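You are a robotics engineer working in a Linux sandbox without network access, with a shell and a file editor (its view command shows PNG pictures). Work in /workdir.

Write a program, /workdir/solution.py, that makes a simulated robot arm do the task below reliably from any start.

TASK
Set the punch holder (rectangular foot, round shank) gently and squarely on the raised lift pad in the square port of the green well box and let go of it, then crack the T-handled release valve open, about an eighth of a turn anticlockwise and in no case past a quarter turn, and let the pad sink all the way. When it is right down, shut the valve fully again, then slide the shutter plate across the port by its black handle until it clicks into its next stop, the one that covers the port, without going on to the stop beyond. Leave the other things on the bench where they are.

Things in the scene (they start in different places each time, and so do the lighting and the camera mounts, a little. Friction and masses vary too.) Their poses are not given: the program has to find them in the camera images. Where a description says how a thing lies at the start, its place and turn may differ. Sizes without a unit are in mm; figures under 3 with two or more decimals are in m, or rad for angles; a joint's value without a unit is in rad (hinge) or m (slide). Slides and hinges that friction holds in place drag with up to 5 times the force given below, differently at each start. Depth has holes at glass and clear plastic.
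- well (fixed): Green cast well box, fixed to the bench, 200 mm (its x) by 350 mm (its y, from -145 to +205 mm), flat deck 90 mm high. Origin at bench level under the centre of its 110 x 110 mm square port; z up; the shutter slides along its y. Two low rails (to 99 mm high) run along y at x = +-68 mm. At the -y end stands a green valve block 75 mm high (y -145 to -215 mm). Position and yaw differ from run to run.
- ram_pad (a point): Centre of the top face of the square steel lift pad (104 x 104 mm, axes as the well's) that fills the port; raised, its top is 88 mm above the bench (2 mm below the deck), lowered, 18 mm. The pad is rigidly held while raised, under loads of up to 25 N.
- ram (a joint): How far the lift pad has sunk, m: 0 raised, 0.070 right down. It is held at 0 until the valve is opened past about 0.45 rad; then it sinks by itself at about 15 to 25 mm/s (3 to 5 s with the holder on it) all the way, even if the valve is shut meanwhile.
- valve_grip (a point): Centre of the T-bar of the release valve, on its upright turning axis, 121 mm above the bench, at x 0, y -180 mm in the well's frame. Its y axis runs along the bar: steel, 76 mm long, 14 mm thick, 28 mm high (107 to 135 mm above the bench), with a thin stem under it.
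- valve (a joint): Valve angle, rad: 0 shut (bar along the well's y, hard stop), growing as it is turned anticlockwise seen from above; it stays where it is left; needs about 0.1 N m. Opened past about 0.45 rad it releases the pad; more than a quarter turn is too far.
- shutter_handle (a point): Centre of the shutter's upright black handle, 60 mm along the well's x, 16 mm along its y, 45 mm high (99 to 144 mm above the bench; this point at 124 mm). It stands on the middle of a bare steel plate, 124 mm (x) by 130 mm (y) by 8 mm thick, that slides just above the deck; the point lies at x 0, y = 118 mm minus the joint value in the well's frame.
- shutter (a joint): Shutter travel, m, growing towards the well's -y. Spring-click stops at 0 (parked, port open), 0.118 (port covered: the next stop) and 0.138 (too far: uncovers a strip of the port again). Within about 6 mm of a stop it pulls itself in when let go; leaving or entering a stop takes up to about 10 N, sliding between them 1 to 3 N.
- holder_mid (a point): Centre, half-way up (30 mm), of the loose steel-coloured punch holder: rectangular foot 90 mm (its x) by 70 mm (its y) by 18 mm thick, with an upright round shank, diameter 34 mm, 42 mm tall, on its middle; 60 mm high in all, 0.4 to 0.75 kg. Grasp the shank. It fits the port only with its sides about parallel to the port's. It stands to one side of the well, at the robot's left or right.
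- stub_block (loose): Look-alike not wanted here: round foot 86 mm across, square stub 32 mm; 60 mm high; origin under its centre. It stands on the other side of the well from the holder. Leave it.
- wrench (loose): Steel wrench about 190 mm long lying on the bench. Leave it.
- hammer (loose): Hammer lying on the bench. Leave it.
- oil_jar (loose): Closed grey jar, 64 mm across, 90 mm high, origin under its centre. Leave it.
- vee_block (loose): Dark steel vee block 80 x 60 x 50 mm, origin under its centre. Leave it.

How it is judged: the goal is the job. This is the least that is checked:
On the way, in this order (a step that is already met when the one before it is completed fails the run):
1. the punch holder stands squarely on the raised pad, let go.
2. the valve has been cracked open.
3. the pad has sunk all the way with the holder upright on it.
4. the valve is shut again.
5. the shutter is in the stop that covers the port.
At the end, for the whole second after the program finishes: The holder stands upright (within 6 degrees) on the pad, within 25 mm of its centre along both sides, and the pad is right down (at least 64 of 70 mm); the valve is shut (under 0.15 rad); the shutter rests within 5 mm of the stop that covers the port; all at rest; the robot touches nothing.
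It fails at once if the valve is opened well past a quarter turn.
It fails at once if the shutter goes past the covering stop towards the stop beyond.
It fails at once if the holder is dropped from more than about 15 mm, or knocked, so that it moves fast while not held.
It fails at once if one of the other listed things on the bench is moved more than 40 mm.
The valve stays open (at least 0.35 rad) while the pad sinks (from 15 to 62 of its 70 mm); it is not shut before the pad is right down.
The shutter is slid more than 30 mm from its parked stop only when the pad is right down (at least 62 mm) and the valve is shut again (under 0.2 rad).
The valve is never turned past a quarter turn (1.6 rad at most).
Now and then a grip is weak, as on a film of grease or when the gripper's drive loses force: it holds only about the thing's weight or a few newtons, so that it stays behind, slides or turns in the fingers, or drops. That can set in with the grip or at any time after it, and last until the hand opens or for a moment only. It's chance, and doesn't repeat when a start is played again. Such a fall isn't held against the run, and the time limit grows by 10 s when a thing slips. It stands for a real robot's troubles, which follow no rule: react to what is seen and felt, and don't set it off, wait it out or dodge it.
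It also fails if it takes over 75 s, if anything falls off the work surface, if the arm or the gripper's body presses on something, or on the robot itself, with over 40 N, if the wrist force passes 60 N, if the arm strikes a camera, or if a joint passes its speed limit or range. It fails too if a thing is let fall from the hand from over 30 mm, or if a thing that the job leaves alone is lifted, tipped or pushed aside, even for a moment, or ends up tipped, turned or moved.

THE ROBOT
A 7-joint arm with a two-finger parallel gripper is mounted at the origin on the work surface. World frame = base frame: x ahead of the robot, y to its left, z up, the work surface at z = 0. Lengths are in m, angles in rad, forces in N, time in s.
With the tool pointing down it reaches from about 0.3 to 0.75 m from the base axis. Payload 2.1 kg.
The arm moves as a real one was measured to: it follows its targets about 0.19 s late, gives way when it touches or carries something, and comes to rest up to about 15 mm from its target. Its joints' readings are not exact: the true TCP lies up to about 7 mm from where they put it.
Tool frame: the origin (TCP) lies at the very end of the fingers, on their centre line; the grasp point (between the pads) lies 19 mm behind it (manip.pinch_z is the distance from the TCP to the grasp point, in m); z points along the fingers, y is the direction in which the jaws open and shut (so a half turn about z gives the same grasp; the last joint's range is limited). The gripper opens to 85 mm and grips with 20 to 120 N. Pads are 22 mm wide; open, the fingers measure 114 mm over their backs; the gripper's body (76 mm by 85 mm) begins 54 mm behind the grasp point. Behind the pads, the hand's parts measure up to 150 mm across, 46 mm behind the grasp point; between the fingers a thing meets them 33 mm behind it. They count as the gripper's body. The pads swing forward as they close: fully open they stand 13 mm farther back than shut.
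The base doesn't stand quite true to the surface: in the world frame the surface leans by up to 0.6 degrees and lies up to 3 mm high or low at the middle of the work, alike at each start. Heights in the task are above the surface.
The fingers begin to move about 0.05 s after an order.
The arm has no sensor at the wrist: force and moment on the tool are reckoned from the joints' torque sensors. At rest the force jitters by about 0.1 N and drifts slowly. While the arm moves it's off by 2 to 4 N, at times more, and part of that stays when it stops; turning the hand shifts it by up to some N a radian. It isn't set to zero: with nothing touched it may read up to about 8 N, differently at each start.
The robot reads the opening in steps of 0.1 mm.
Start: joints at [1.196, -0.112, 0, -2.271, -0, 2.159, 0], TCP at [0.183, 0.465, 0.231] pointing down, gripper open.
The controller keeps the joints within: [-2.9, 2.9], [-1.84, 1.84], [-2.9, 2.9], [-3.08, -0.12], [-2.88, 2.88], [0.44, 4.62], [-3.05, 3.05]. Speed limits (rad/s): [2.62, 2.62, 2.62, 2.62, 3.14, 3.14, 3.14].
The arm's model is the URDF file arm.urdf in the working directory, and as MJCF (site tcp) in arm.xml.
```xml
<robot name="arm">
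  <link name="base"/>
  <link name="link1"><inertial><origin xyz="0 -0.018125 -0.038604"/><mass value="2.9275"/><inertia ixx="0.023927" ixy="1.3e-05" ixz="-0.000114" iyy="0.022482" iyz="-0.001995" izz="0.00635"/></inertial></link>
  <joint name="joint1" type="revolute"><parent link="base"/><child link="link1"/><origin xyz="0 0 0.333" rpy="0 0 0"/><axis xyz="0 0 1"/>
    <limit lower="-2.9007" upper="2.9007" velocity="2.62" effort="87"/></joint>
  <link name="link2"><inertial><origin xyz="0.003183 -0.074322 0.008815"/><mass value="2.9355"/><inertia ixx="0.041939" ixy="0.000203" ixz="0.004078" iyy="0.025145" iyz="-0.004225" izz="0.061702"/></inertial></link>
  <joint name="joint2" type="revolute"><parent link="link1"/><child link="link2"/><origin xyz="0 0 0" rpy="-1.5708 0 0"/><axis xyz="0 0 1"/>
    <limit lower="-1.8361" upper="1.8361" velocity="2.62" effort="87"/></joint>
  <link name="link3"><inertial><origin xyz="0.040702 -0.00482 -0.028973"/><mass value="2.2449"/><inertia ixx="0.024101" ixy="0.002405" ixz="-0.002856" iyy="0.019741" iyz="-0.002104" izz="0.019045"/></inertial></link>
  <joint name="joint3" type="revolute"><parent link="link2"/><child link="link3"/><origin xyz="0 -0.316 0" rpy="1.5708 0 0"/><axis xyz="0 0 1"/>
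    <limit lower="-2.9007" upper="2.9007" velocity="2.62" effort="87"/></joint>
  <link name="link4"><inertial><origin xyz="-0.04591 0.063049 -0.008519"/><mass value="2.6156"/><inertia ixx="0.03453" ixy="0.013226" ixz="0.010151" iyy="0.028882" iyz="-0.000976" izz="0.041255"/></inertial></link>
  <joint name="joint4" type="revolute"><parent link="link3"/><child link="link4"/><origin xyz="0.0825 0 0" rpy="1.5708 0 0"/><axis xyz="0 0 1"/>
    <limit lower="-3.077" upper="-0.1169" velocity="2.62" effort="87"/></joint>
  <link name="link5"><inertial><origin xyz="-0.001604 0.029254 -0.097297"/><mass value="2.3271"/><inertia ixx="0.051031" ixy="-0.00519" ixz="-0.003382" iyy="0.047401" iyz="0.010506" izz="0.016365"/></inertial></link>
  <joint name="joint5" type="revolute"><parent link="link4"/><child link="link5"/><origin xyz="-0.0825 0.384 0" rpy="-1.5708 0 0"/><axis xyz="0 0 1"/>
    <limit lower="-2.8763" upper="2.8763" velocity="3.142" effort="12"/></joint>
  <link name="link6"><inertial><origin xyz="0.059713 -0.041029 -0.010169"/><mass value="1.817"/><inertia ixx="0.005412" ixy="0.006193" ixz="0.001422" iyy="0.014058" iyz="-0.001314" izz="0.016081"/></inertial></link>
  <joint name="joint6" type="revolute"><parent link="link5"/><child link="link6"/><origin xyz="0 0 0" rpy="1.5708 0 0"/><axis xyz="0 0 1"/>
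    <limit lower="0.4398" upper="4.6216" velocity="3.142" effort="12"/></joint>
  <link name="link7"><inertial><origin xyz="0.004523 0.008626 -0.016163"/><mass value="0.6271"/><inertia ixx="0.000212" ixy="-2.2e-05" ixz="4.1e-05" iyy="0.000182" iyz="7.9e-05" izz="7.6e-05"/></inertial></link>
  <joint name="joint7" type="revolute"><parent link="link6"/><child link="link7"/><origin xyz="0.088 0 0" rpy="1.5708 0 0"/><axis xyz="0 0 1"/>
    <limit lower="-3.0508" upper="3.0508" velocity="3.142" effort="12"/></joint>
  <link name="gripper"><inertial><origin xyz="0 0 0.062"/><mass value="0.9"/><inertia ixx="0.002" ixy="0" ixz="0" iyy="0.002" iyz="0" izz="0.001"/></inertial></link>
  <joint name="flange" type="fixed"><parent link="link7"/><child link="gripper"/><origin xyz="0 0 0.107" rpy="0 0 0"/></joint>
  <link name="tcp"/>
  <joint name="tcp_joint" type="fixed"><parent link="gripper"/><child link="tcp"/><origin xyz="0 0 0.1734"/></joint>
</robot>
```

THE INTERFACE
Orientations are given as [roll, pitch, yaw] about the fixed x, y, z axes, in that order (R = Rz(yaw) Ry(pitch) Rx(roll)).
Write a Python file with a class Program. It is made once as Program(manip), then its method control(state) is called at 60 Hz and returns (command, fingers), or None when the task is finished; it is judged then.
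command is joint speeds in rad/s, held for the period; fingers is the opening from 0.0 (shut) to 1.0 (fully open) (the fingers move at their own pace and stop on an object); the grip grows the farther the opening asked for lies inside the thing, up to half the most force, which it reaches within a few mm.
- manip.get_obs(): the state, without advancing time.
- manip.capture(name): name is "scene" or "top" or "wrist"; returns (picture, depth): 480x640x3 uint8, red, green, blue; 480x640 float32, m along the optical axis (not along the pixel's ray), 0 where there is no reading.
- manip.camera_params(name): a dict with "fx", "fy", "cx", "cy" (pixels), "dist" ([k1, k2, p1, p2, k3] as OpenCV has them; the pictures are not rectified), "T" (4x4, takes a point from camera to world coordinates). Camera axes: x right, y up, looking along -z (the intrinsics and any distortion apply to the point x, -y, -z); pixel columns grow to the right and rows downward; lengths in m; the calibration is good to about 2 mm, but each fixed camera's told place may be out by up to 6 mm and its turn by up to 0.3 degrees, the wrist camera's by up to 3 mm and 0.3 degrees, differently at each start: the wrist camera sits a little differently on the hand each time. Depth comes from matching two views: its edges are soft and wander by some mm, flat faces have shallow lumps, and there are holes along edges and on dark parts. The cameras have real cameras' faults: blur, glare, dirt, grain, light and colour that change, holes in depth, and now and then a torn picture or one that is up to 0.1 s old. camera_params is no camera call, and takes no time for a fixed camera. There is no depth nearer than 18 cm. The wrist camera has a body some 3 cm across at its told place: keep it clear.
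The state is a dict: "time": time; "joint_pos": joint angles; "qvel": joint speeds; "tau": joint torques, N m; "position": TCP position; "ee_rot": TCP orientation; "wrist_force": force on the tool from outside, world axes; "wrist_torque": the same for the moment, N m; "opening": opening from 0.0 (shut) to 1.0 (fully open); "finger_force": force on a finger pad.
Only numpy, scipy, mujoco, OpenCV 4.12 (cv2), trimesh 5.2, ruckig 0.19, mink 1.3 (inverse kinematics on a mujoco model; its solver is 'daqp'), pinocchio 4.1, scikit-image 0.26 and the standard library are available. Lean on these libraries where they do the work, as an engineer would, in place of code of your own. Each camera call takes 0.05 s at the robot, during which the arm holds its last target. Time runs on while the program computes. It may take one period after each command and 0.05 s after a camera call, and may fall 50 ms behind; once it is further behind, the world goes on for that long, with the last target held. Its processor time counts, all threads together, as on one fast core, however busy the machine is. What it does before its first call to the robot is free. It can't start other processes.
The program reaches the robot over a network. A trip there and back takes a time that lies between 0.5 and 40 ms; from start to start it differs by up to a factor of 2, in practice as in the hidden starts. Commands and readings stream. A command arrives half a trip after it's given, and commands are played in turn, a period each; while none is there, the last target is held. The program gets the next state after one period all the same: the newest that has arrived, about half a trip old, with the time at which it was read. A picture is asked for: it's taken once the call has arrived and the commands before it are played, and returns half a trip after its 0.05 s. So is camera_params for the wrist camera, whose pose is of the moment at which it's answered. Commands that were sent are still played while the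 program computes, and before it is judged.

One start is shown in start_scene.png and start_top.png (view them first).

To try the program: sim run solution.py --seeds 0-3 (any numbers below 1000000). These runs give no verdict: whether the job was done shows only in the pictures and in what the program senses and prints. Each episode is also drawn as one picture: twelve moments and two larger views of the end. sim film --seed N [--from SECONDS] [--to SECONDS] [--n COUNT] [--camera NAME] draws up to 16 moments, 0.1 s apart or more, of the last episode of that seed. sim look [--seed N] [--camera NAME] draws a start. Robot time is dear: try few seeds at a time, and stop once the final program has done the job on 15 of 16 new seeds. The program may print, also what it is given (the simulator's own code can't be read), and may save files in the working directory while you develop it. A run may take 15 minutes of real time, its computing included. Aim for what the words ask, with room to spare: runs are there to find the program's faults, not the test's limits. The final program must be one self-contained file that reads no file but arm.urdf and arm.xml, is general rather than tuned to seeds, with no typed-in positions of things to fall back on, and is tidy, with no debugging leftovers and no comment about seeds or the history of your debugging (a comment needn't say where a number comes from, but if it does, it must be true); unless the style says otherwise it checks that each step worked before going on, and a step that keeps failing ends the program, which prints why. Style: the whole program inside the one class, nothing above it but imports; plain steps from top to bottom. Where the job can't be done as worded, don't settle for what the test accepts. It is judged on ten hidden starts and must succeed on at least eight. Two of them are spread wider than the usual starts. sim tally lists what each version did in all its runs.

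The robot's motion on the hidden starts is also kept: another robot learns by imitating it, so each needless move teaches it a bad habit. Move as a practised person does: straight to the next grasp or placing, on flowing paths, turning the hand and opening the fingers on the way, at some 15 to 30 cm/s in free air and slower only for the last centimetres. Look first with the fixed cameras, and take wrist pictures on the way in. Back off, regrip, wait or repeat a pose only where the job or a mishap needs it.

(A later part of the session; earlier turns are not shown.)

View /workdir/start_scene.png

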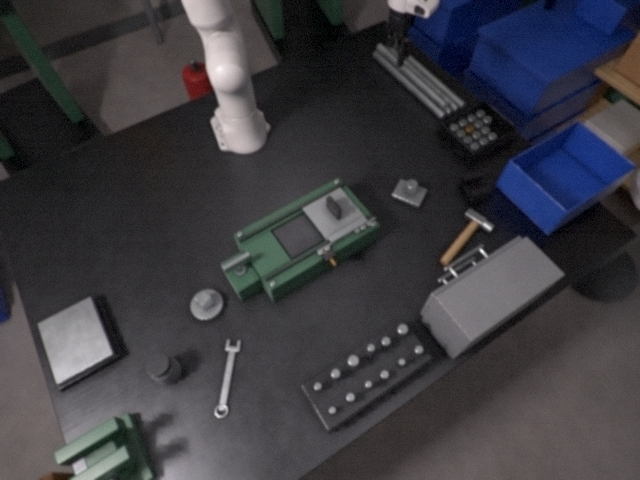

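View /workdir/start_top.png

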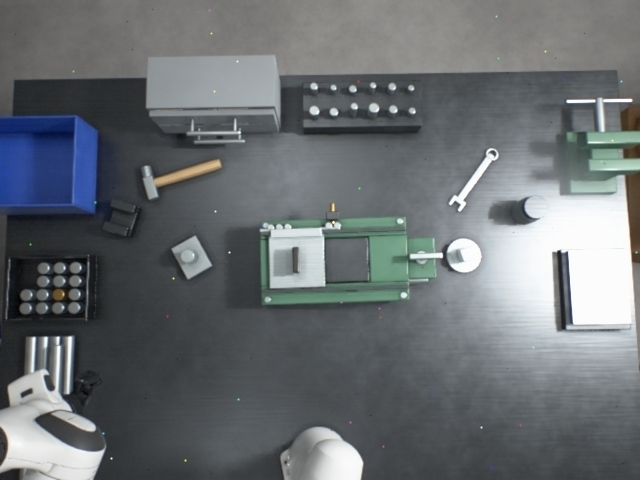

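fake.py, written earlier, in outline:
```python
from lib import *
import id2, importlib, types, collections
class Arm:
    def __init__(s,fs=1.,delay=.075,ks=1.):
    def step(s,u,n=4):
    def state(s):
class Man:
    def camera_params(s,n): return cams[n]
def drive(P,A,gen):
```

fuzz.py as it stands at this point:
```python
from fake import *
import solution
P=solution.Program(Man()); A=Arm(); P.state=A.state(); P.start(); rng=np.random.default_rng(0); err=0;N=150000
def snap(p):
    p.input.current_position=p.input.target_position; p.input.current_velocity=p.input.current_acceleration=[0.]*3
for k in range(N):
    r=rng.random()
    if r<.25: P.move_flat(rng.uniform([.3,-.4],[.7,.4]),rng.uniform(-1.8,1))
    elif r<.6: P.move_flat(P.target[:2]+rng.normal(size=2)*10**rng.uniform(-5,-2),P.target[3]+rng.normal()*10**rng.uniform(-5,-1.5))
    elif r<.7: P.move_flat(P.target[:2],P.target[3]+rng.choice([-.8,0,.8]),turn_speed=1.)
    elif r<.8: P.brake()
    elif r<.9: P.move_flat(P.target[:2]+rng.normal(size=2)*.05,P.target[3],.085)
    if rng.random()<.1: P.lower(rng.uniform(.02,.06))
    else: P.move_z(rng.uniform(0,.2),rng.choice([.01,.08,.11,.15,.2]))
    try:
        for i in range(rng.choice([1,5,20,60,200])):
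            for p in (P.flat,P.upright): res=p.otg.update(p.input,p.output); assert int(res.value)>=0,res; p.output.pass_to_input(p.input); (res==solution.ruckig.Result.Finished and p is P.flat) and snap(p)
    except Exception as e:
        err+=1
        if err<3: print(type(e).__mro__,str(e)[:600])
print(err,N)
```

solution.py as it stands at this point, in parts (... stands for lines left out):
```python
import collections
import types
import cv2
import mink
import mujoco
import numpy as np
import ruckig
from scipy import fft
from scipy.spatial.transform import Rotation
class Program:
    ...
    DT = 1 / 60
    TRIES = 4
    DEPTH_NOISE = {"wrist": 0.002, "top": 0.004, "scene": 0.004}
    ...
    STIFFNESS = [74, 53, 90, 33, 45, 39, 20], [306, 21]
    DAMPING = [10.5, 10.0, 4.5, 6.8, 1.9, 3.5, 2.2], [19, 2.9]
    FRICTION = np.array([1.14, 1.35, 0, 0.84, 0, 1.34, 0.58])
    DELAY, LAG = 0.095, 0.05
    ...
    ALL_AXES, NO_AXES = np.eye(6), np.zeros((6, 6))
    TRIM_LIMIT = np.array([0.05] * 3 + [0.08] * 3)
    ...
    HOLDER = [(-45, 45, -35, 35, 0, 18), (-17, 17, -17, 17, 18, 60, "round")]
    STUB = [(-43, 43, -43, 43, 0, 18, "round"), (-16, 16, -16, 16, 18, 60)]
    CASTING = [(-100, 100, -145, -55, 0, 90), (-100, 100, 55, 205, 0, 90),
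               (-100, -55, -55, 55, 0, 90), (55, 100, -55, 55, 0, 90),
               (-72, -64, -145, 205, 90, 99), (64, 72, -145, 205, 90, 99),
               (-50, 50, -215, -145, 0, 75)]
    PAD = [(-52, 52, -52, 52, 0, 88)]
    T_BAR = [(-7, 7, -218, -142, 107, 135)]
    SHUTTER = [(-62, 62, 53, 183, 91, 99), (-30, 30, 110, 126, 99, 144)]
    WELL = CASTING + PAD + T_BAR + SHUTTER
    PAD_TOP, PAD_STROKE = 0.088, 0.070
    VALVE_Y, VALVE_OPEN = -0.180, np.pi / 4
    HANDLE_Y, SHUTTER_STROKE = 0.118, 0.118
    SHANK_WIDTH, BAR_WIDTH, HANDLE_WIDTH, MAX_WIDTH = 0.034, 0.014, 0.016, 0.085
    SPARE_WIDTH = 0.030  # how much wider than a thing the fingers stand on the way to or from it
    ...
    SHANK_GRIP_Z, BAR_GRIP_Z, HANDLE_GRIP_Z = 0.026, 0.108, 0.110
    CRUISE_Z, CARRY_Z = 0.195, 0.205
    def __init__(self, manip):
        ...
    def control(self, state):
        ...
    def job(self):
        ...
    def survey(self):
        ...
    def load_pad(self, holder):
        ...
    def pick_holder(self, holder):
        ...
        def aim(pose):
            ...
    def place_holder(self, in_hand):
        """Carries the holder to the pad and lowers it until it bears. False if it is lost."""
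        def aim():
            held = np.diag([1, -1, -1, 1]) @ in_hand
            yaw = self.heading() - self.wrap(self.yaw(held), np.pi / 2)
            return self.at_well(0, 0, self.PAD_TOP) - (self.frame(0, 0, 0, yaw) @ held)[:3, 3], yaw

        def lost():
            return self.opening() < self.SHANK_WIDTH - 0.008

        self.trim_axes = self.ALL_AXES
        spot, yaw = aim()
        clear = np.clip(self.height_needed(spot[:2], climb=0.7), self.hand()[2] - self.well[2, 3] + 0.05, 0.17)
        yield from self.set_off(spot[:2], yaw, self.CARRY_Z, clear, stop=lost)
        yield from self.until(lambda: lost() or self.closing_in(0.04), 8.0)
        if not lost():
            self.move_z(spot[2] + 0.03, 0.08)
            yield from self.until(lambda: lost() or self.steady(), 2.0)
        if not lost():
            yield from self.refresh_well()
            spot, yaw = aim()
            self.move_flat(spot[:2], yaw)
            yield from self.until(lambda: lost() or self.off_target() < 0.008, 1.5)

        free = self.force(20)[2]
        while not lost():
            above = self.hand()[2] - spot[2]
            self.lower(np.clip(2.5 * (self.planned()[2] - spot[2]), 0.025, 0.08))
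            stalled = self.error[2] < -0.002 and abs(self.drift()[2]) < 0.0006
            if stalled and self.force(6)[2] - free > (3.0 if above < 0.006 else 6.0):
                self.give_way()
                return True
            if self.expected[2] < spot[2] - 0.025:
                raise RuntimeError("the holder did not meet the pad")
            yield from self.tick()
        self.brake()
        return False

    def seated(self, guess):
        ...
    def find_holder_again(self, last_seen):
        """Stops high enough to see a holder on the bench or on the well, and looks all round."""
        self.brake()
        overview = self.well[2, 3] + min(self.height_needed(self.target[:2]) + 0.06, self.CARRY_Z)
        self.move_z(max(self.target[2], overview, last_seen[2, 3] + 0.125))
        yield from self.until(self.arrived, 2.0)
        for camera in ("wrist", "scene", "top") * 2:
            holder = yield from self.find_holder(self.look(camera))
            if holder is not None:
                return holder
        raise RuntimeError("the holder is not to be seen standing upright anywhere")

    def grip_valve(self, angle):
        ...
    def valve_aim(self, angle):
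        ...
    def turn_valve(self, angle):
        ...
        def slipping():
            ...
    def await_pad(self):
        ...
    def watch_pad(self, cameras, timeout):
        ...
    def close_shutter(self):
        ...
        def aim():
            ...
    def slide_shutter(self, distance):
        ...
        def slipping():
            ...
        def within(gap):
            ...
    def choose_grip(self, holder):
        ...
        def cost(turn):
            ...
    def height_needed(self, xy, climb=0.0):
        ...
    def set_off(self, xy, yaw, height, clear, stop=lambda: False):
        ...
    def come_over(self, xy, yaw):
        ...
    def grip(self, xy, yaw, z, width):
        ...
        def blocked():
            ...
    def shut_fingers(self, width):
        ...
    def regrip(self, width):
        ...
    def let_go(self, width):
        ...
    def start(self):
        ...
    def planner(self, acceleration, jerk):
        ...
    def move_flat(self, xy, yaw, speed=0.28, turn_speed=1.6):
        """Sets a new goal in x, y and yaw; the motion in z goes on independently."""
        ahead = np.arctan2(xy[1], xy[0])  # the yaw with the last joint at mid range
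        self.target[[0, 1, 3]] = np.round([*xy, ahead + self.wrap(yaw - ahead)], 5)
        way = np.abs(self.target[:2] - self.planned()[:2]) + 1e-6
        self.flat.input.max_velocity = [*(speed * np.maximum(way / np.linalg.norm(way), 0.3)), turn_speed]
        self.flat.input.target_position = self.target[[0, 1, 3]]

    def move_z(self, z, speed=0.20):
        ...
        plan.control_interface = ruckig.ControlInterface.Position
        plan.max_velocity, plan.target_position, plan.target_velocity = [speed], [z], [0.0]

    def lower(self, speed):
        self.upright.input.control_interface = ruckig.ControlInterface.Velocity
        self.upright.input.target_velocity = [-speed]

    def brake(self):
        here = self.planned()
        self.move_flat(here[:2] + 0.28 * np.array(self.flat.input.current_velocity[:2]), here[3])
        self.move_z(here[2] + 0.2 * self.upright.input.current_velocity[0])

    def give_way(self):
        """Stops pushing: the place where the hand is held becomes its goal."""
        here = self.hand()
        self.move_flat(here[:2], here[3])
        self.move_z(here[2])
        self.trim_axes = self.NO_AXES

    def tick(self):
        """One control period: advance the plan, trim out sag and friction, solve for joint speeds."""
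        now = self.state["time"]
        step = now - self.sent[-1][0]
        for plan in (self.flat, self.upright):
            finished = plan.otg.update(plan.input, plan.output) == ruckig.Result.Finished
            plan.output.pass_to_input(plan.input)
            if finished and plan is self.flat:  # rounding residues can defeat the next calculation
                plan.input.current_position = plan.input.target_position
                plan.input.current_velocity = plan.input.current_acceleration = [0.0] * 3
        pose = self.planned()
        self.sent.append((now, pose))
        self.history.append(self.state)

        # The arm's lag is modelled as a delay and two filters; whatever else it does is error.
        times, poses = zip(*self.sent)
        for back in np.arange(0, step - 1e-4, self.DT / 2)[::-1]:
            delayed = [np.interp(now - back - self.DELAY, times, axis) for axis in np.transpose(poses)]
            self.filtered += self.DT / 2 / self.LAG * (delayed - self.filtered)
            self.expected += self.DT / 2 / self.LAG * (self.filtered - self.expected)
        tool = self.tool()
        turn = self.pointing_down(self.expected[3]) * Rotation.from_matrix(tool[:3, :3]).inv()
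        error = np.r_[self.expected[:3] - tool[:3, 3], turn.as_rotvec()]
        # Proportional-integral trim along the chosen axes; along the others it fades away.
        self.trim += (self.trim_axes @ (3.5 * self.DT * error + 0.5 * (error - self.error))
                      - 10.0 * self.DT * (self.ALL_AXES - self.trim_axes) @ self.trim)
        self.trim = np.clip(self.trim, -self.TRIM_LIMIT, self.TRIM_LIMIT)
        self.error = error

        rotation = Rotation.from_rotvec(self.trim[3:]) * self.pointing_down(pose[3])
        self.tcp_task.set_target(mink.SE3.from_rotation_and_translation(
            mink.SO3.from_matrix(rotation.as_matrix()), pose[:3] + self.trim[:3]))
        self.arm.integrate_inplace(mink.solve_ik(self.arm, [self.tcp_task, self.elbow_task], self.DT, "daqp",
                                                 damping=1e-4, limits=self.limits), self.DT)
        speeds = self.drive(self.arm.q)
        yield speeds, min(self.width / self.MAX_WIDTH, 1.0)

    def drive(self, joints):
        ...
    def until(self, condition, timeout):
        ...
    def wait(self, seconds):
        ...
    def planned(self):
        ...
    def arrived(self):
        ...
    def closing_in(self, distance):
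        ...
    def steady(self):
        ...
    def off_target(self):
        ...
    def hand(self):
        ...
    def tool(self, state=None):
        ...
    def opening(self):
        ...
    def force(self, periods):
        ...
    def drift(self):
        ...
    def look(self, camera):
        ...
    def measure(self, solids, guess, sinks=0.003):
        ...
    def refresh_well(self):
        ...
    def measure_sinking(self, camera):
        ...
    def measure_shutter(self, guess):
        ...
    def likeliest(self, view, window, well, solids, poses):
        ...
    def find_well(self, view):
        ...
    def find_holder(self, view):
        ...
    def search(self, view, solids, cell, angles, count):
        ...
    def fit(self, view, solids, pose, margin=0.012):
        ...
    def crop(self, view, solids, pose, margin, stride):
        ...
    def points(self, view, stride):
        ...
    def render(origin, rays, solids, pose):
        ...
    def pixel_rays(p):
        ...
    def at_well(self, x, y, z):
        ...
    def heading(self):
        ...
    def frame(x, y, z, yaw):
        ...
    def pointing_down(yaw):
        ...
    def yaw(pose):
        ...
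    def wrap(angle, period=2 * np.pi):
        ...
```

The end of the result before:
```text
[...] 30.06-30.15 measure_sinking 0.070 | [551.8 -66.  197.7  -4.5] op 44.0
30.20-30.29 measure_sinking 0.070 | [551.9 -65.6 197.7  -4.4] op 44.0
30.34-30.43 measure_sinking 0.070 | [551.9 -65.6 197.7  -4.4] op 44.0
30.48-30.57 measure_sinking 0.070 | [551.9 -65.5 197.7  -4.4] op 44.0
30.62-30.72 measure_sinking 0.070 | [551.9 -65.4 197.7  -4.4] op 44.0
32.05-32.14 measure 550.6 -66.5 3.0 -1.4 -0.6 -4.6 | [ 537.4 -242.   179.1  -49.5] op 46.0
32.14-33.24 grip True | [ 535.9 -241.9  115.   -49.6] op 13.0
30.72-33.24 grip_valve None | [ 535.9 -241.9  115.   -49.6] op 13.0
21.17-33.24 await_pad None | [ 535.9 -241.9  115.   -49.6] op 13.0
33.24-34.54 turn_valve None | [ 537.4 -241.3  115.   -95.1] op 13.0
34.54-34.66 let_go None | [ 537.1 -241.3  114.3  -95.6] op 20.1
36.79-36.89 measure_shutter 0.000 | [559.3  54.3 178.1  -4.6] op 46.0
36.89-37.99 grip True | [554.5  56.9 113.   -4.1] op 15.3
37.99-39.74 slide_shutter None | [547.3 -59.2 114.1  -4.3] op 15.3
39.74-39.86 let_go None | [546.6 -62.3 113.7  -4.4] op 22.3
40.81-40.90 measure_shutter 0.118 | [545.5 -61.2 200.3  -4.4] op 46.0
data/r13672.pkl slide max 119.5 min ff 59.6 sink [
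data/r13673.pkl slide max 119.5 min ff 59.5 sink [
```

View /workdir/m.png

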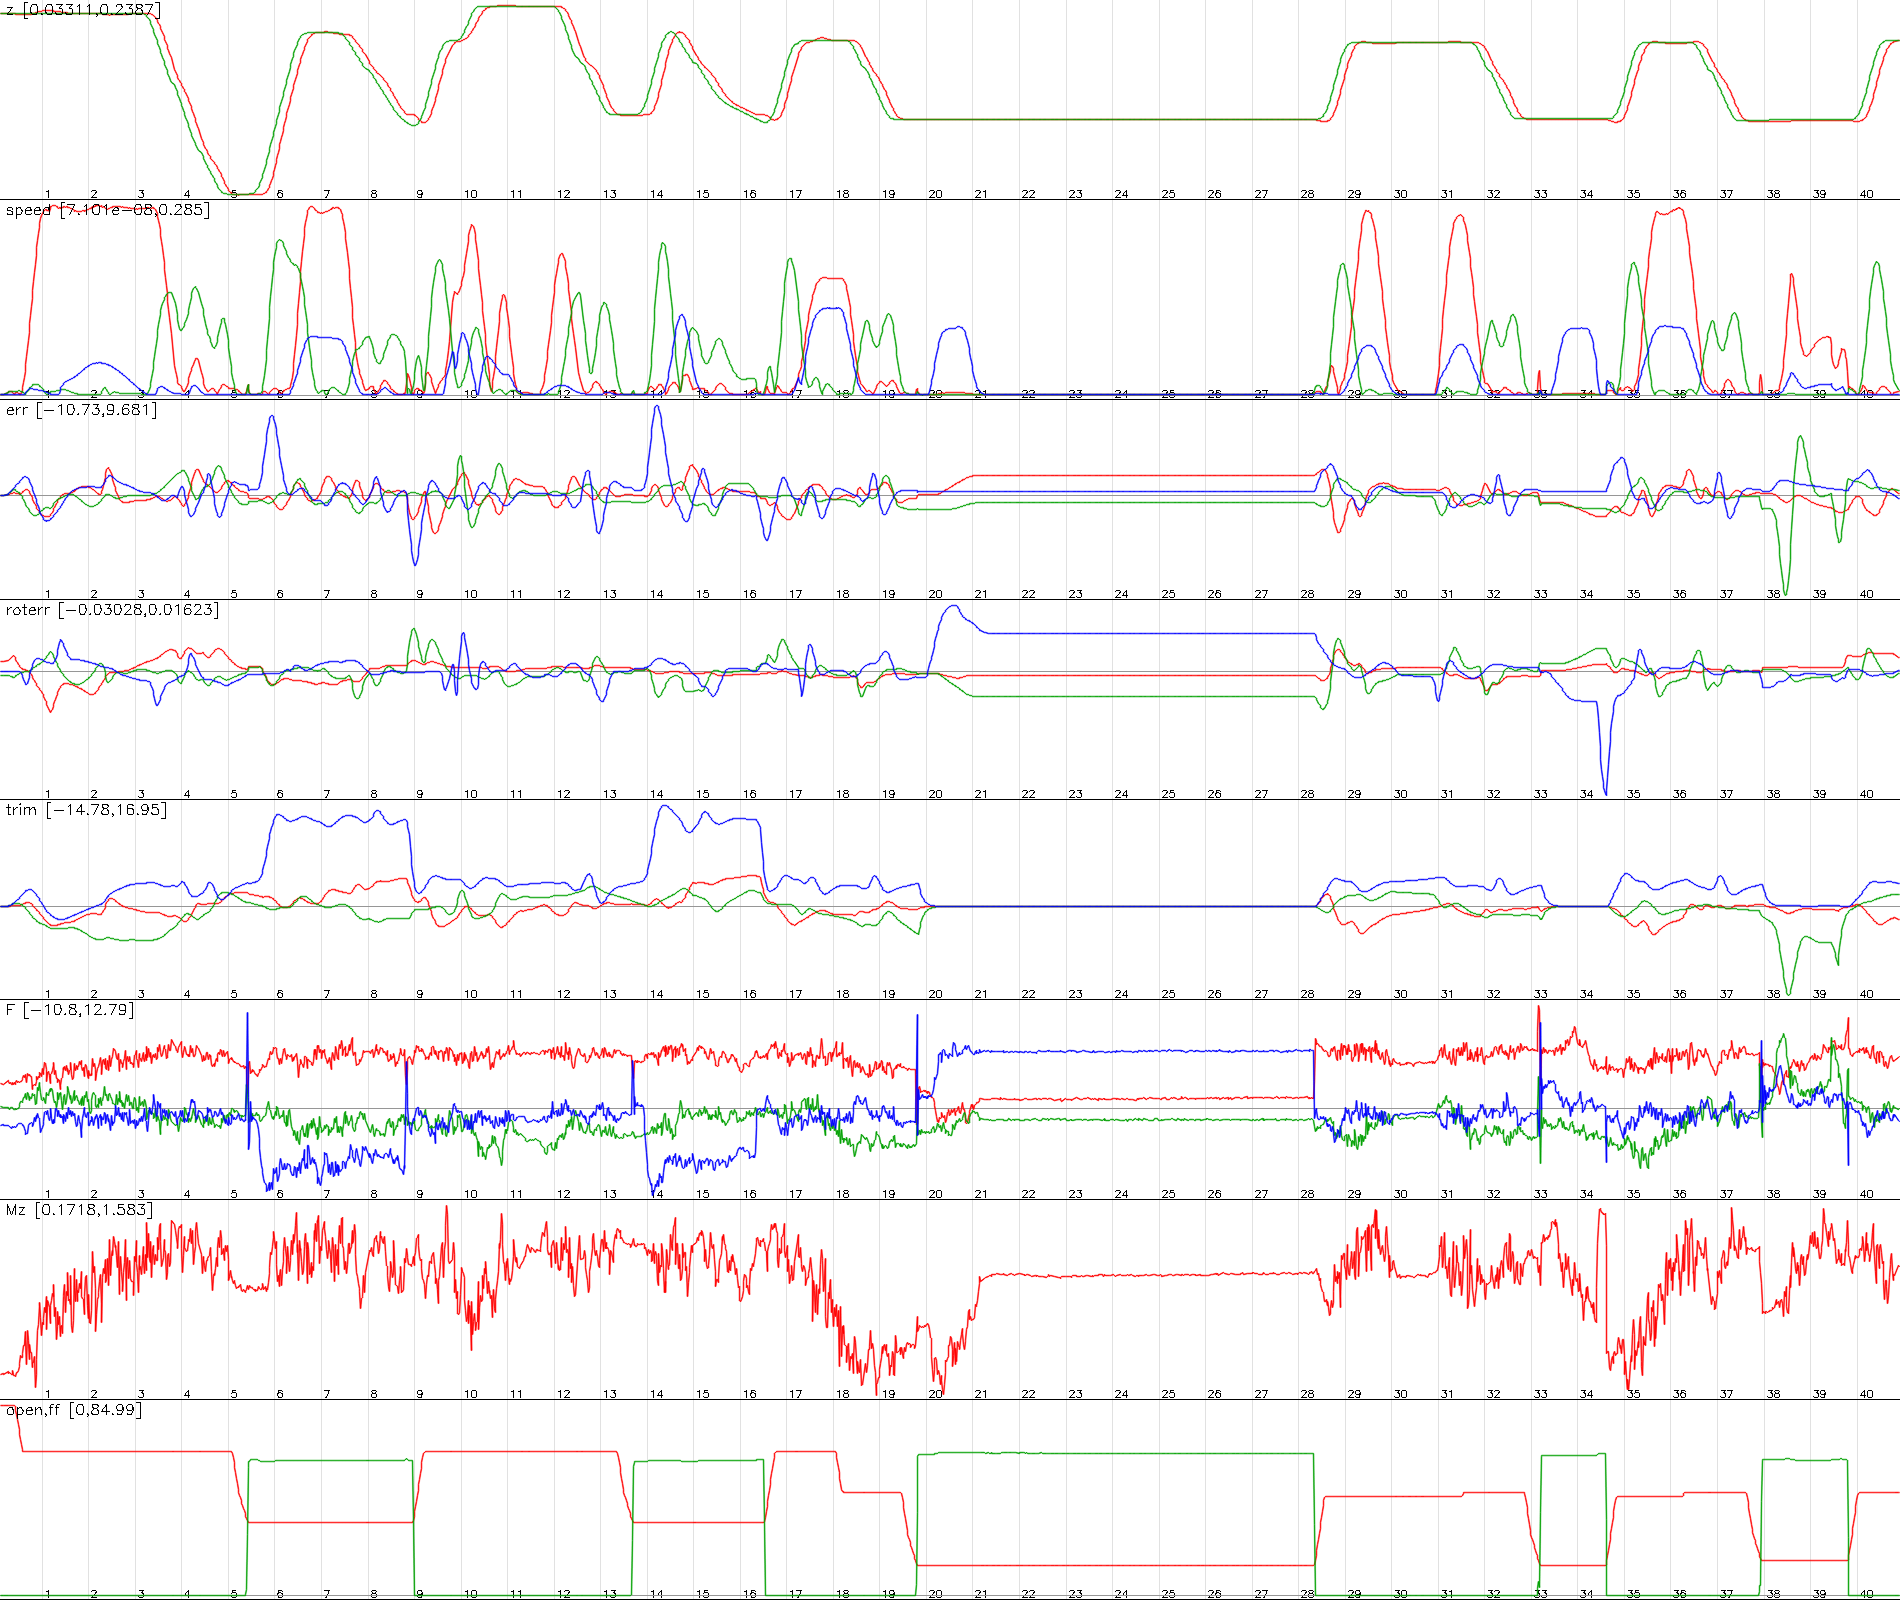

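```bash
cd /workdir; cat > e10.py <<'E'
exec(open('ed.py').read())
body('brake','''
    def brake(self):
        """Brings the plan to rest as soon as it can and stays there."""
        self.flat.input.control_interface = ruckig.ControlInterface.Velocity
        self.lower(0.0)
        yield from self.until(lambda: np.abs(np.r_[self.flat.input.current_velocity,
                                                   self.upright.input.current_velocity]).max() < 1e-6, 1.0)
        here = self.planned()
        self.move_flat(here[:2], here[3])
        self.move_z(here[2])
''')
rep('        self.brake()\n        return False','        yield from self.brake()\n        return False')
rep('        self.brake()\n','        yield from self.brake()\n')
rep('''        self.flat.input.target_position = self.target[[0, 1, 3]]
''','''        self.flat.input.target_position = self.target[[0, 1, 3]]
        self.flat.input.control_interface = ruckig.ControlInterface.Position
''')
rep('''            if finished and plan is self.flat:  # rounding residues can defeat the next calculation
                plan.input.current_position = plan.input.target_position
''','''            if finished and plan is self.flat:  # rounding residues can defeat the next calculation
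                plan.input.current_position = np.round(plan.input.current_position, 5)
''')
save()
E
python e10.py; cat > fuzz.py <<'E'
from fake import *
import solution,ruckig
P=solution.Program(Man()); A=Arm(); P.state=A.state(); P.start(); rng=np.random.default_rng(1); err=0;N=60000; stuck=0
def tick():
    for plan in (P.flat,P.upright):
        f=plan.otg.update(plan.input,plan.output)==ruckig.Result.Finished; plan.output.pass_to_input(plan.input)
        if f and plan is P.flat:
            plan.input.current_position=np.round(plan.input.current_position,5); plan.input.current_velocity=plan.input.current_acceleration=[0.]*3
    P.state=dict(P.state,time=P.state['time']+1/60); yield 0
P.tick=tick
for k in range(N):
    r=rng.random()
    try:
        if r<.25: P.move_flat(rng.uniform([.3,-.4],[.7,.4]),rng.uniform(-1.8,1))
        elif r<.6: P.move_flat(P.target[:2]+rng.normal(size=2)*10**rng.uniform(-6,-2),P.target[3]+rng.normal()*10**rng.uniform(-6,-1.5))
        elif r<.7: P.move_flat(P.target[:2],P.target[3]+rng.choice([-.8,0,.8]),turn_speed=1.)
        elif r<.8: stuck+=len(list(P.brake()))>58
        elif r<.9: P.move_flat(P.target[:2]+rng.normal(size=2)*.05,P.target[3],.085)
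        if rng.random()<.1: P.lower(rng.uniform(.02,.06))
        else: P.move_z(rng.uniform(0,.2),rng.choice([.01,.08,.11,.15,.2]))
        for i in range(rng.choice([1,5,20,60,200])): list(tick())
    except Exception as e:
        err+=1
        if err<3: print(str(e)[:700])
print(err,stuck,N)
E
python fuzz.py && sim run solution.py --seeds 100-107
```

```text
0 0 60000
seed 100: ran (24.12 s, 0.16 s of it while the program computed)
  peaks (forces smoothed over 0.04 s; joint_speed as a share of its limit): {'wrist_N': 11.09, 'joint_speed': 0.4}
  printed:
    Done after 22.8 s
seed 101: ran (24.22 s, 0.17 s of it while the program computed)
  peaks (forces smoothed over 0.04 s; joint_speed as a share of its limit): {'wrist_N': 10.68, 'joint_speed': 0.41}
  printed:
    Done after 22.9 s
seed 102: ran (27.07 s, 0.14 s of it while the program computed)
  peaks (forces smoothed over 0.04 s; joint_speed as a share of its limit): {'wrist_N': 10.66, 'joint_speed': 0.42}
  printed:
    Done after 25.8 s
seed 103: ran (24.79 s, 0.14 s of it while the program computed)
  peaks (forces smoothed over 0.04 s; joint_speed as a share of its limit): {'wrist_N': 11.74, 'joint_speed': 0.4}
  printed:
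    Done after 23.5 s
seed 104: ran (26.39 s, 0.11 s of it while the program computed)
  peaks (forces smoothed over 0.04 s; joint_speed as a share of its limit): {'wrist_N': 9.63, 'joint_speed': 0.42}
  printed:
    Done after 25.1 s
seed 105: ran (27.2 s, 0.12 s of it while the program computed)
  peaks (forces smoothed over 0.04 s; joint_speed as a share of its limit): {'wrist_N': 11.13, 'joint_speed': 0.42}
  printed:
    Done after 25.9 s
seed 106: ran (24.6 s, 0.12 s of it while the program computed)
  peaks (forces smoothed over 0.04 s; joint_speed as a share of its limit): {'wrist_N': 10.06, 'joint_speed': 0.42}
  printed:
    Done after 23.3 s
seed 107: ran (24.57 s, 0.16 s of it while the program computed)
  peaks (forces smoothed over 0.04 s; joint_speed as a share of its limit): {'wrist_N': 10.6, 'joint_speed': 0.4}
  printed:
    Done after 23.3 s
seed 100 drawn, picture: /workdir/pics/film_34_100.png
seed 101 drawn, picture: /workdir/pics/film_34_101.png
seed 102 drawn, picture: /workdir/pics/film_34_102.png
seed 103 drawn, picture: /workdir/pics/film_34_103.png
seed 104 drawn, picture: /workdir/pics/film_34_104.png
seed 105 drawn, picture: /workdir/pics/film_34_105.png
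seed 106 drawn, picture: /workdir/pics/film_34_106.png
seed 107 drawn, picture: /workdir/pics/film_34_107.png
8 run
```

```bash
cd /workdir; sim run solution.py --seeds 108-115 | grep -v drawn; python -c "
import cv2,glob,numpy as np
for name,r in (('m.png',range(100,108)),('m2.png',range(108,116))):
    I=[cv2.putText(cv2.resize(cv2.imread(sorted(glob.glob(f'pics/film_*_{s}.png'))[-1])[675:],(960,360)),str(s),(200,25),0,.9,(0,255,255),2) for s in r]
    cv2.imwrite(name,np.vstack([np.hstack(I[i:i+2]) for i in range(0,8,2)]))"
```

View /workdir/m.png

View /workdir/m2.png

```text
seed 108: ran (26.56 s, 0.17 s of it while the program computed)
  peaks (forces smoothed over 0.04 s; joint_speed as a share of its limit): {'wrist_N': 9.79, 'joint_speed': 0.43}
  printed:
    Done after 25.2 s
seed 109: ran (25.37 s, 0.14 s of it while the program computed)
  peaks (forces smoothed over 0.04 s; joint_speed as a share of its limit): {'wrist_N': 11.62, 'joint_speed': 0.42}
  printed:
    Done after 24.1 s
seed 110: ran (26.15 s, 0.16 s of it while the program computed)
  peaks (forces smoothed over 0.04 s; joint_speed as a share of its limit): {'wrist_N': 10.49, 'joint_speed': 0.42}
  printed:
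    Done after 24.8 s
seed 111: ran (26.27 s, 0.16 s of it while the program computed)
  peaks (forces smoothed over 0.04 s; joint_speed as a share of its limit): {'wrist_N': 10.62, 'joint_speed': 0.43}
  printed:
    Done after 25.0 s
seed 112: ran (24.72 s, 0.11 s of it while the program computed)
  peaks (forces smoothed over 0.04 s; joint_speed as a share of its limit): {'wrist_N': 12.49, 'joint_speed': 0.39}
  printed:
    Done after 23.4 s
seed 113: ran (25.17 s, 0.13 s of it while the program computed)
  peaks (forces smoothed over 0.04 s; joint_speed as a share of its limit): {'wrist_N': 14.49, 'joint_speed': 0.41}
  printed:
    Done after 23.9 s
seed 114: ran (26.41 s, 0.15 s of it while the program computed)
  peaks (forces smoothed over 0.04 s; joint_speed as a share of its limit): {'wrist_N': 12.29, 'joint_speed': 0.39}
  printed:
    Done after 25.1 s
seed 115: ran (24.45 s, 0.16 s of it while the program computed)
  peaks (forces smoothed over 0.04 s; joint_speed as a share of its limit): {'wrist_N': 10.21, 'joint_speed': 0.43}
  printed:
    Done after 23.1 s
8 run
```

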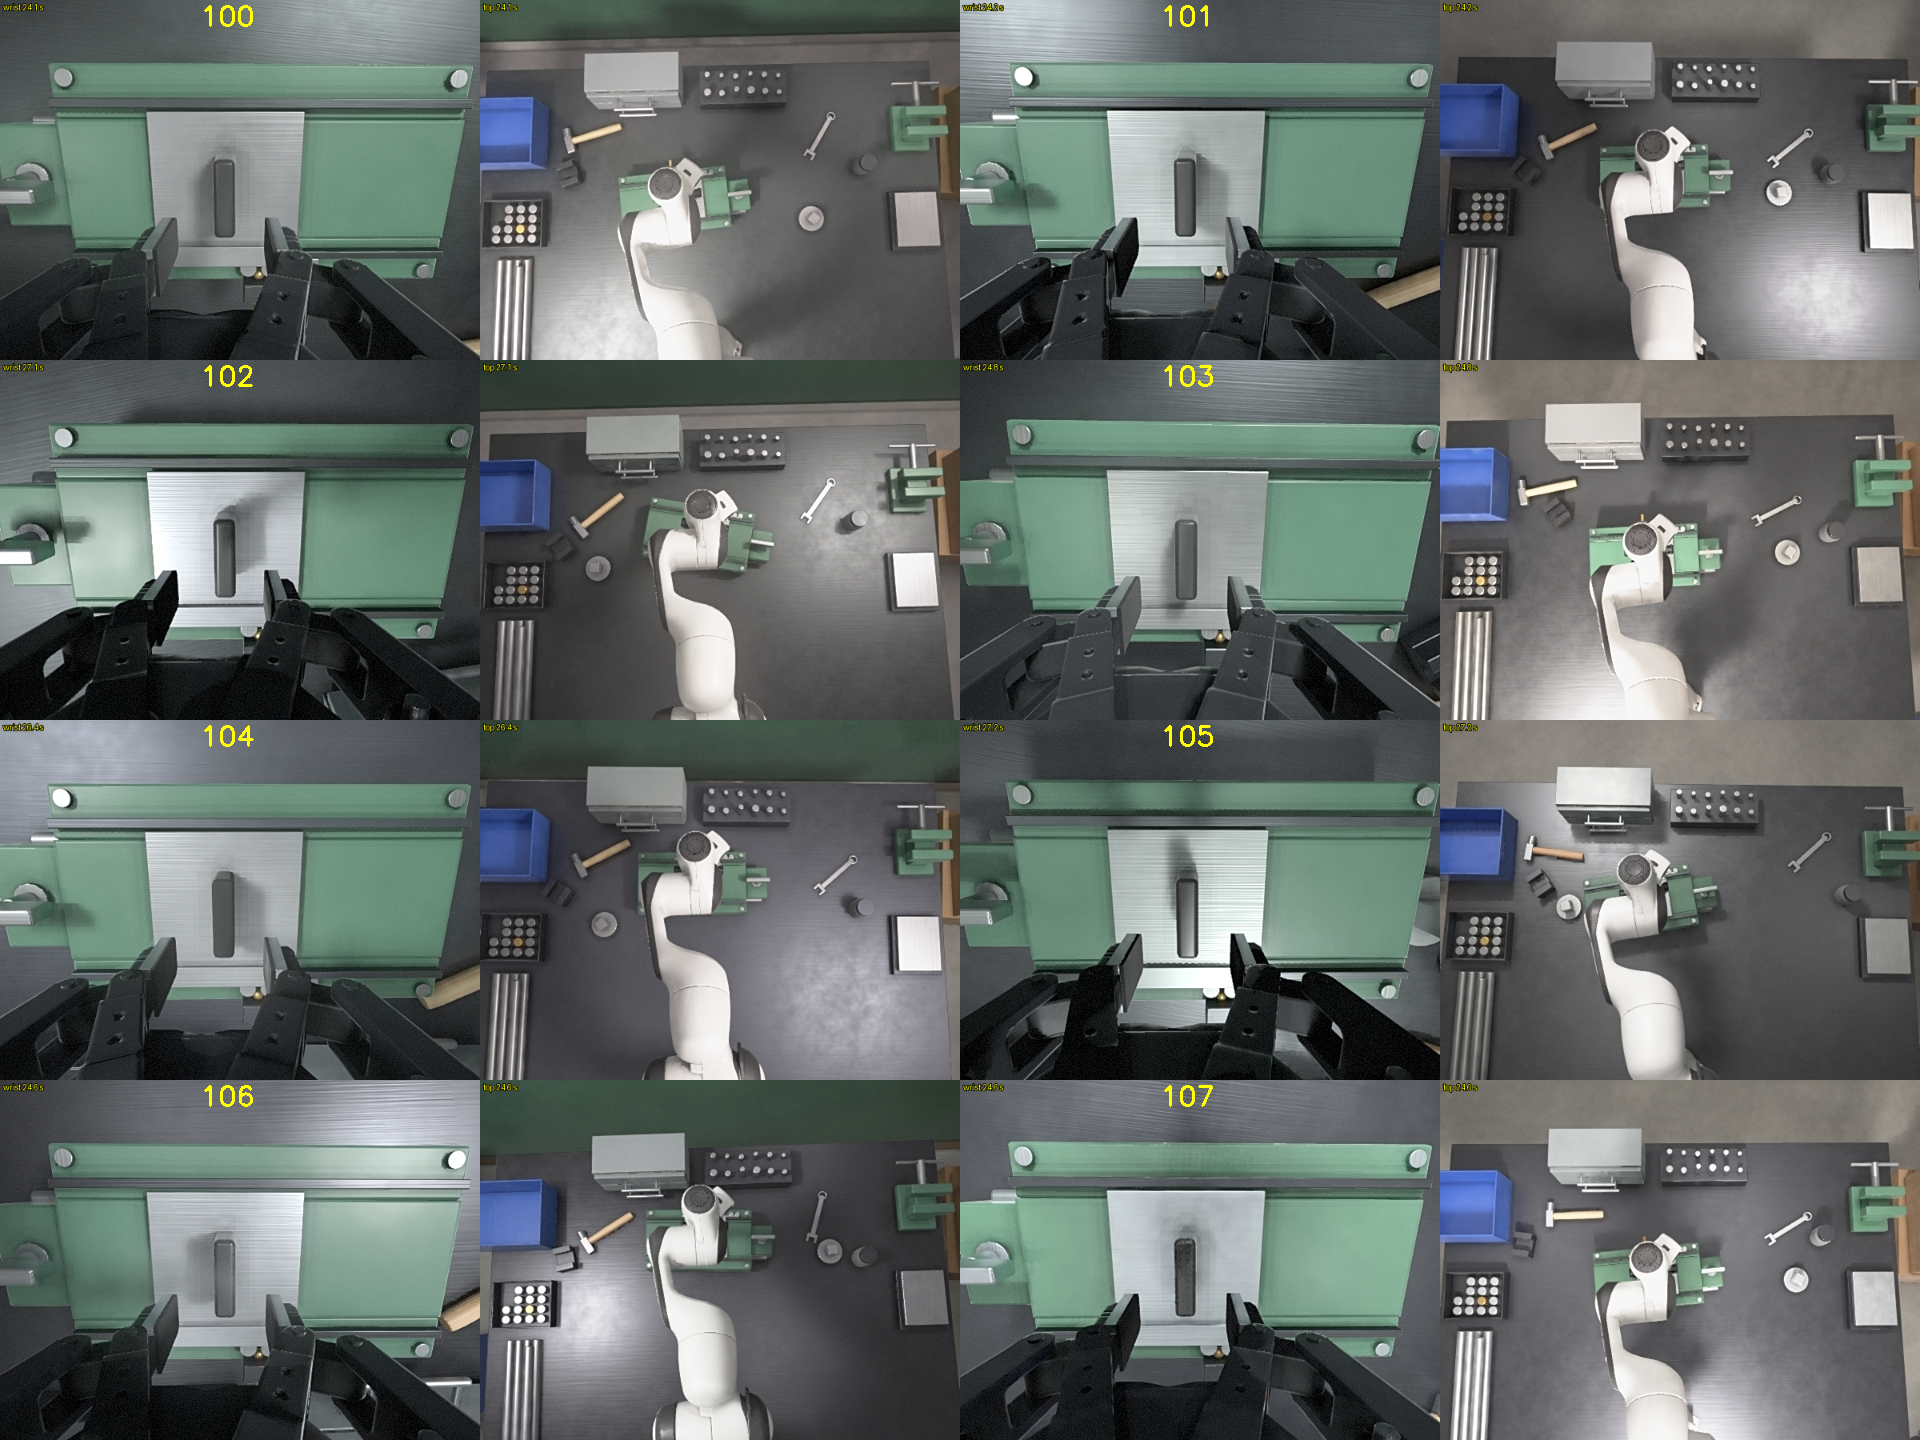

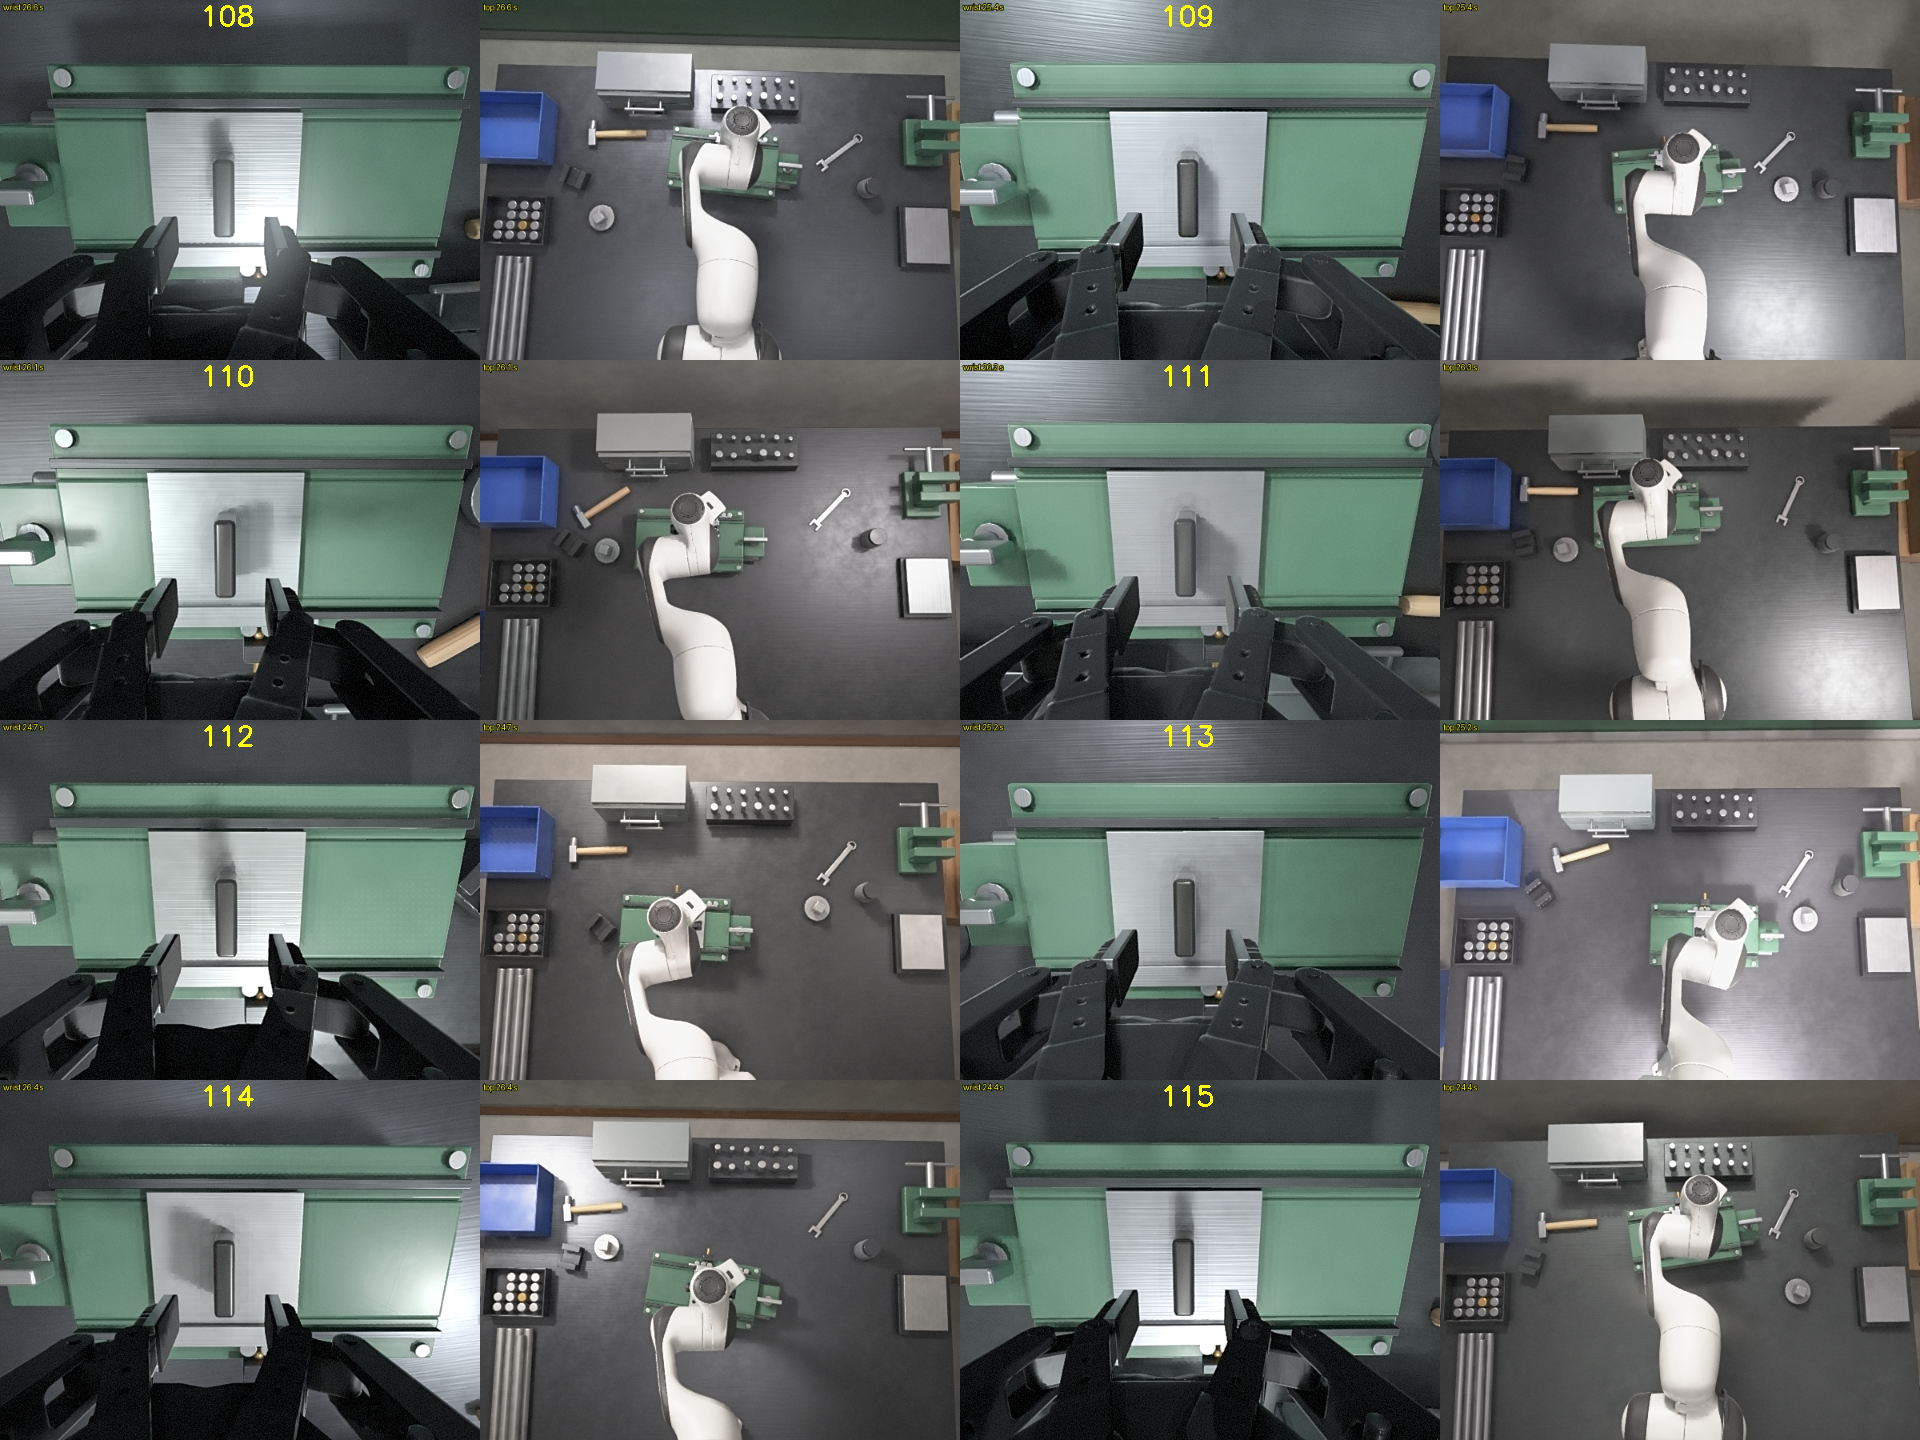

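```bash
cd /workdir; grep -n "brake()\|seed\|open(" solution.py; awk 'length>120' solution.py; sim tally; mkdir -p /tmp/scratch; for f in *.py id.npy m*.png o.txt data __pycache__; do [ $f != solution.py ] && [ -e $f ] && mv $f /tmp/scratch/; done; ls
```

```text
196:        yield from self.brake()
216:        yield from self.brake()
version 1, probe.py: 6 runs, on seeds 1-6; peak wrist force 0 N, highest fall 0 mm, largest shift of a thing to be left alone 0 mm
version 2, probe2.py: 1 runs, on seeds 1; peak wrist force 2 N, highest fall 0 mm, largest shift of a thing to be left alone 0 mm
version 3, dev.py: 1 runs, on seeds 1; peak wrist force 12 N, highest fall 0 mm, largest shift of a thing to be left alone 0 mm
version 4, dev.py: 2 runs, on seeds 2-3; peak wrist force 12 N, highest fall 0 mm, largest shift of a thing to be left alone 0 mm
version 5, dev.py: 2 runs, on seeds 2-3; peak wrist force 12 N, highest fall 0 mm, largest shift of a thing to be left alone 0 mm
version 6, dev.py: 8 runs, on seeds 4-11; peak wrist force 12 N, highest fall 0 mm, largest shift of a thing to be left alone 0 mm
version 7, dev.py: 4 runs, on seeds 12-15; peak wrist force 13 N, highest fall 135 mm, largest shift of a thing to be left alone 0 mm
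version 8, dev.py: 2 runs, on seeds 16-17; peak wrist force 12 N, highest fall 0 mm, largest shift of a thing to be left alone 0 mm
version 9, solution.py as it stands: 16 runs, on seeds 100-115; peak wrist force 14 N, highest fall 0 mm, largest shift of a thing to be left alone 0 mm
arm.urdf
arm.xml
pics
solution.py
start_scene.png
start_top.png
```

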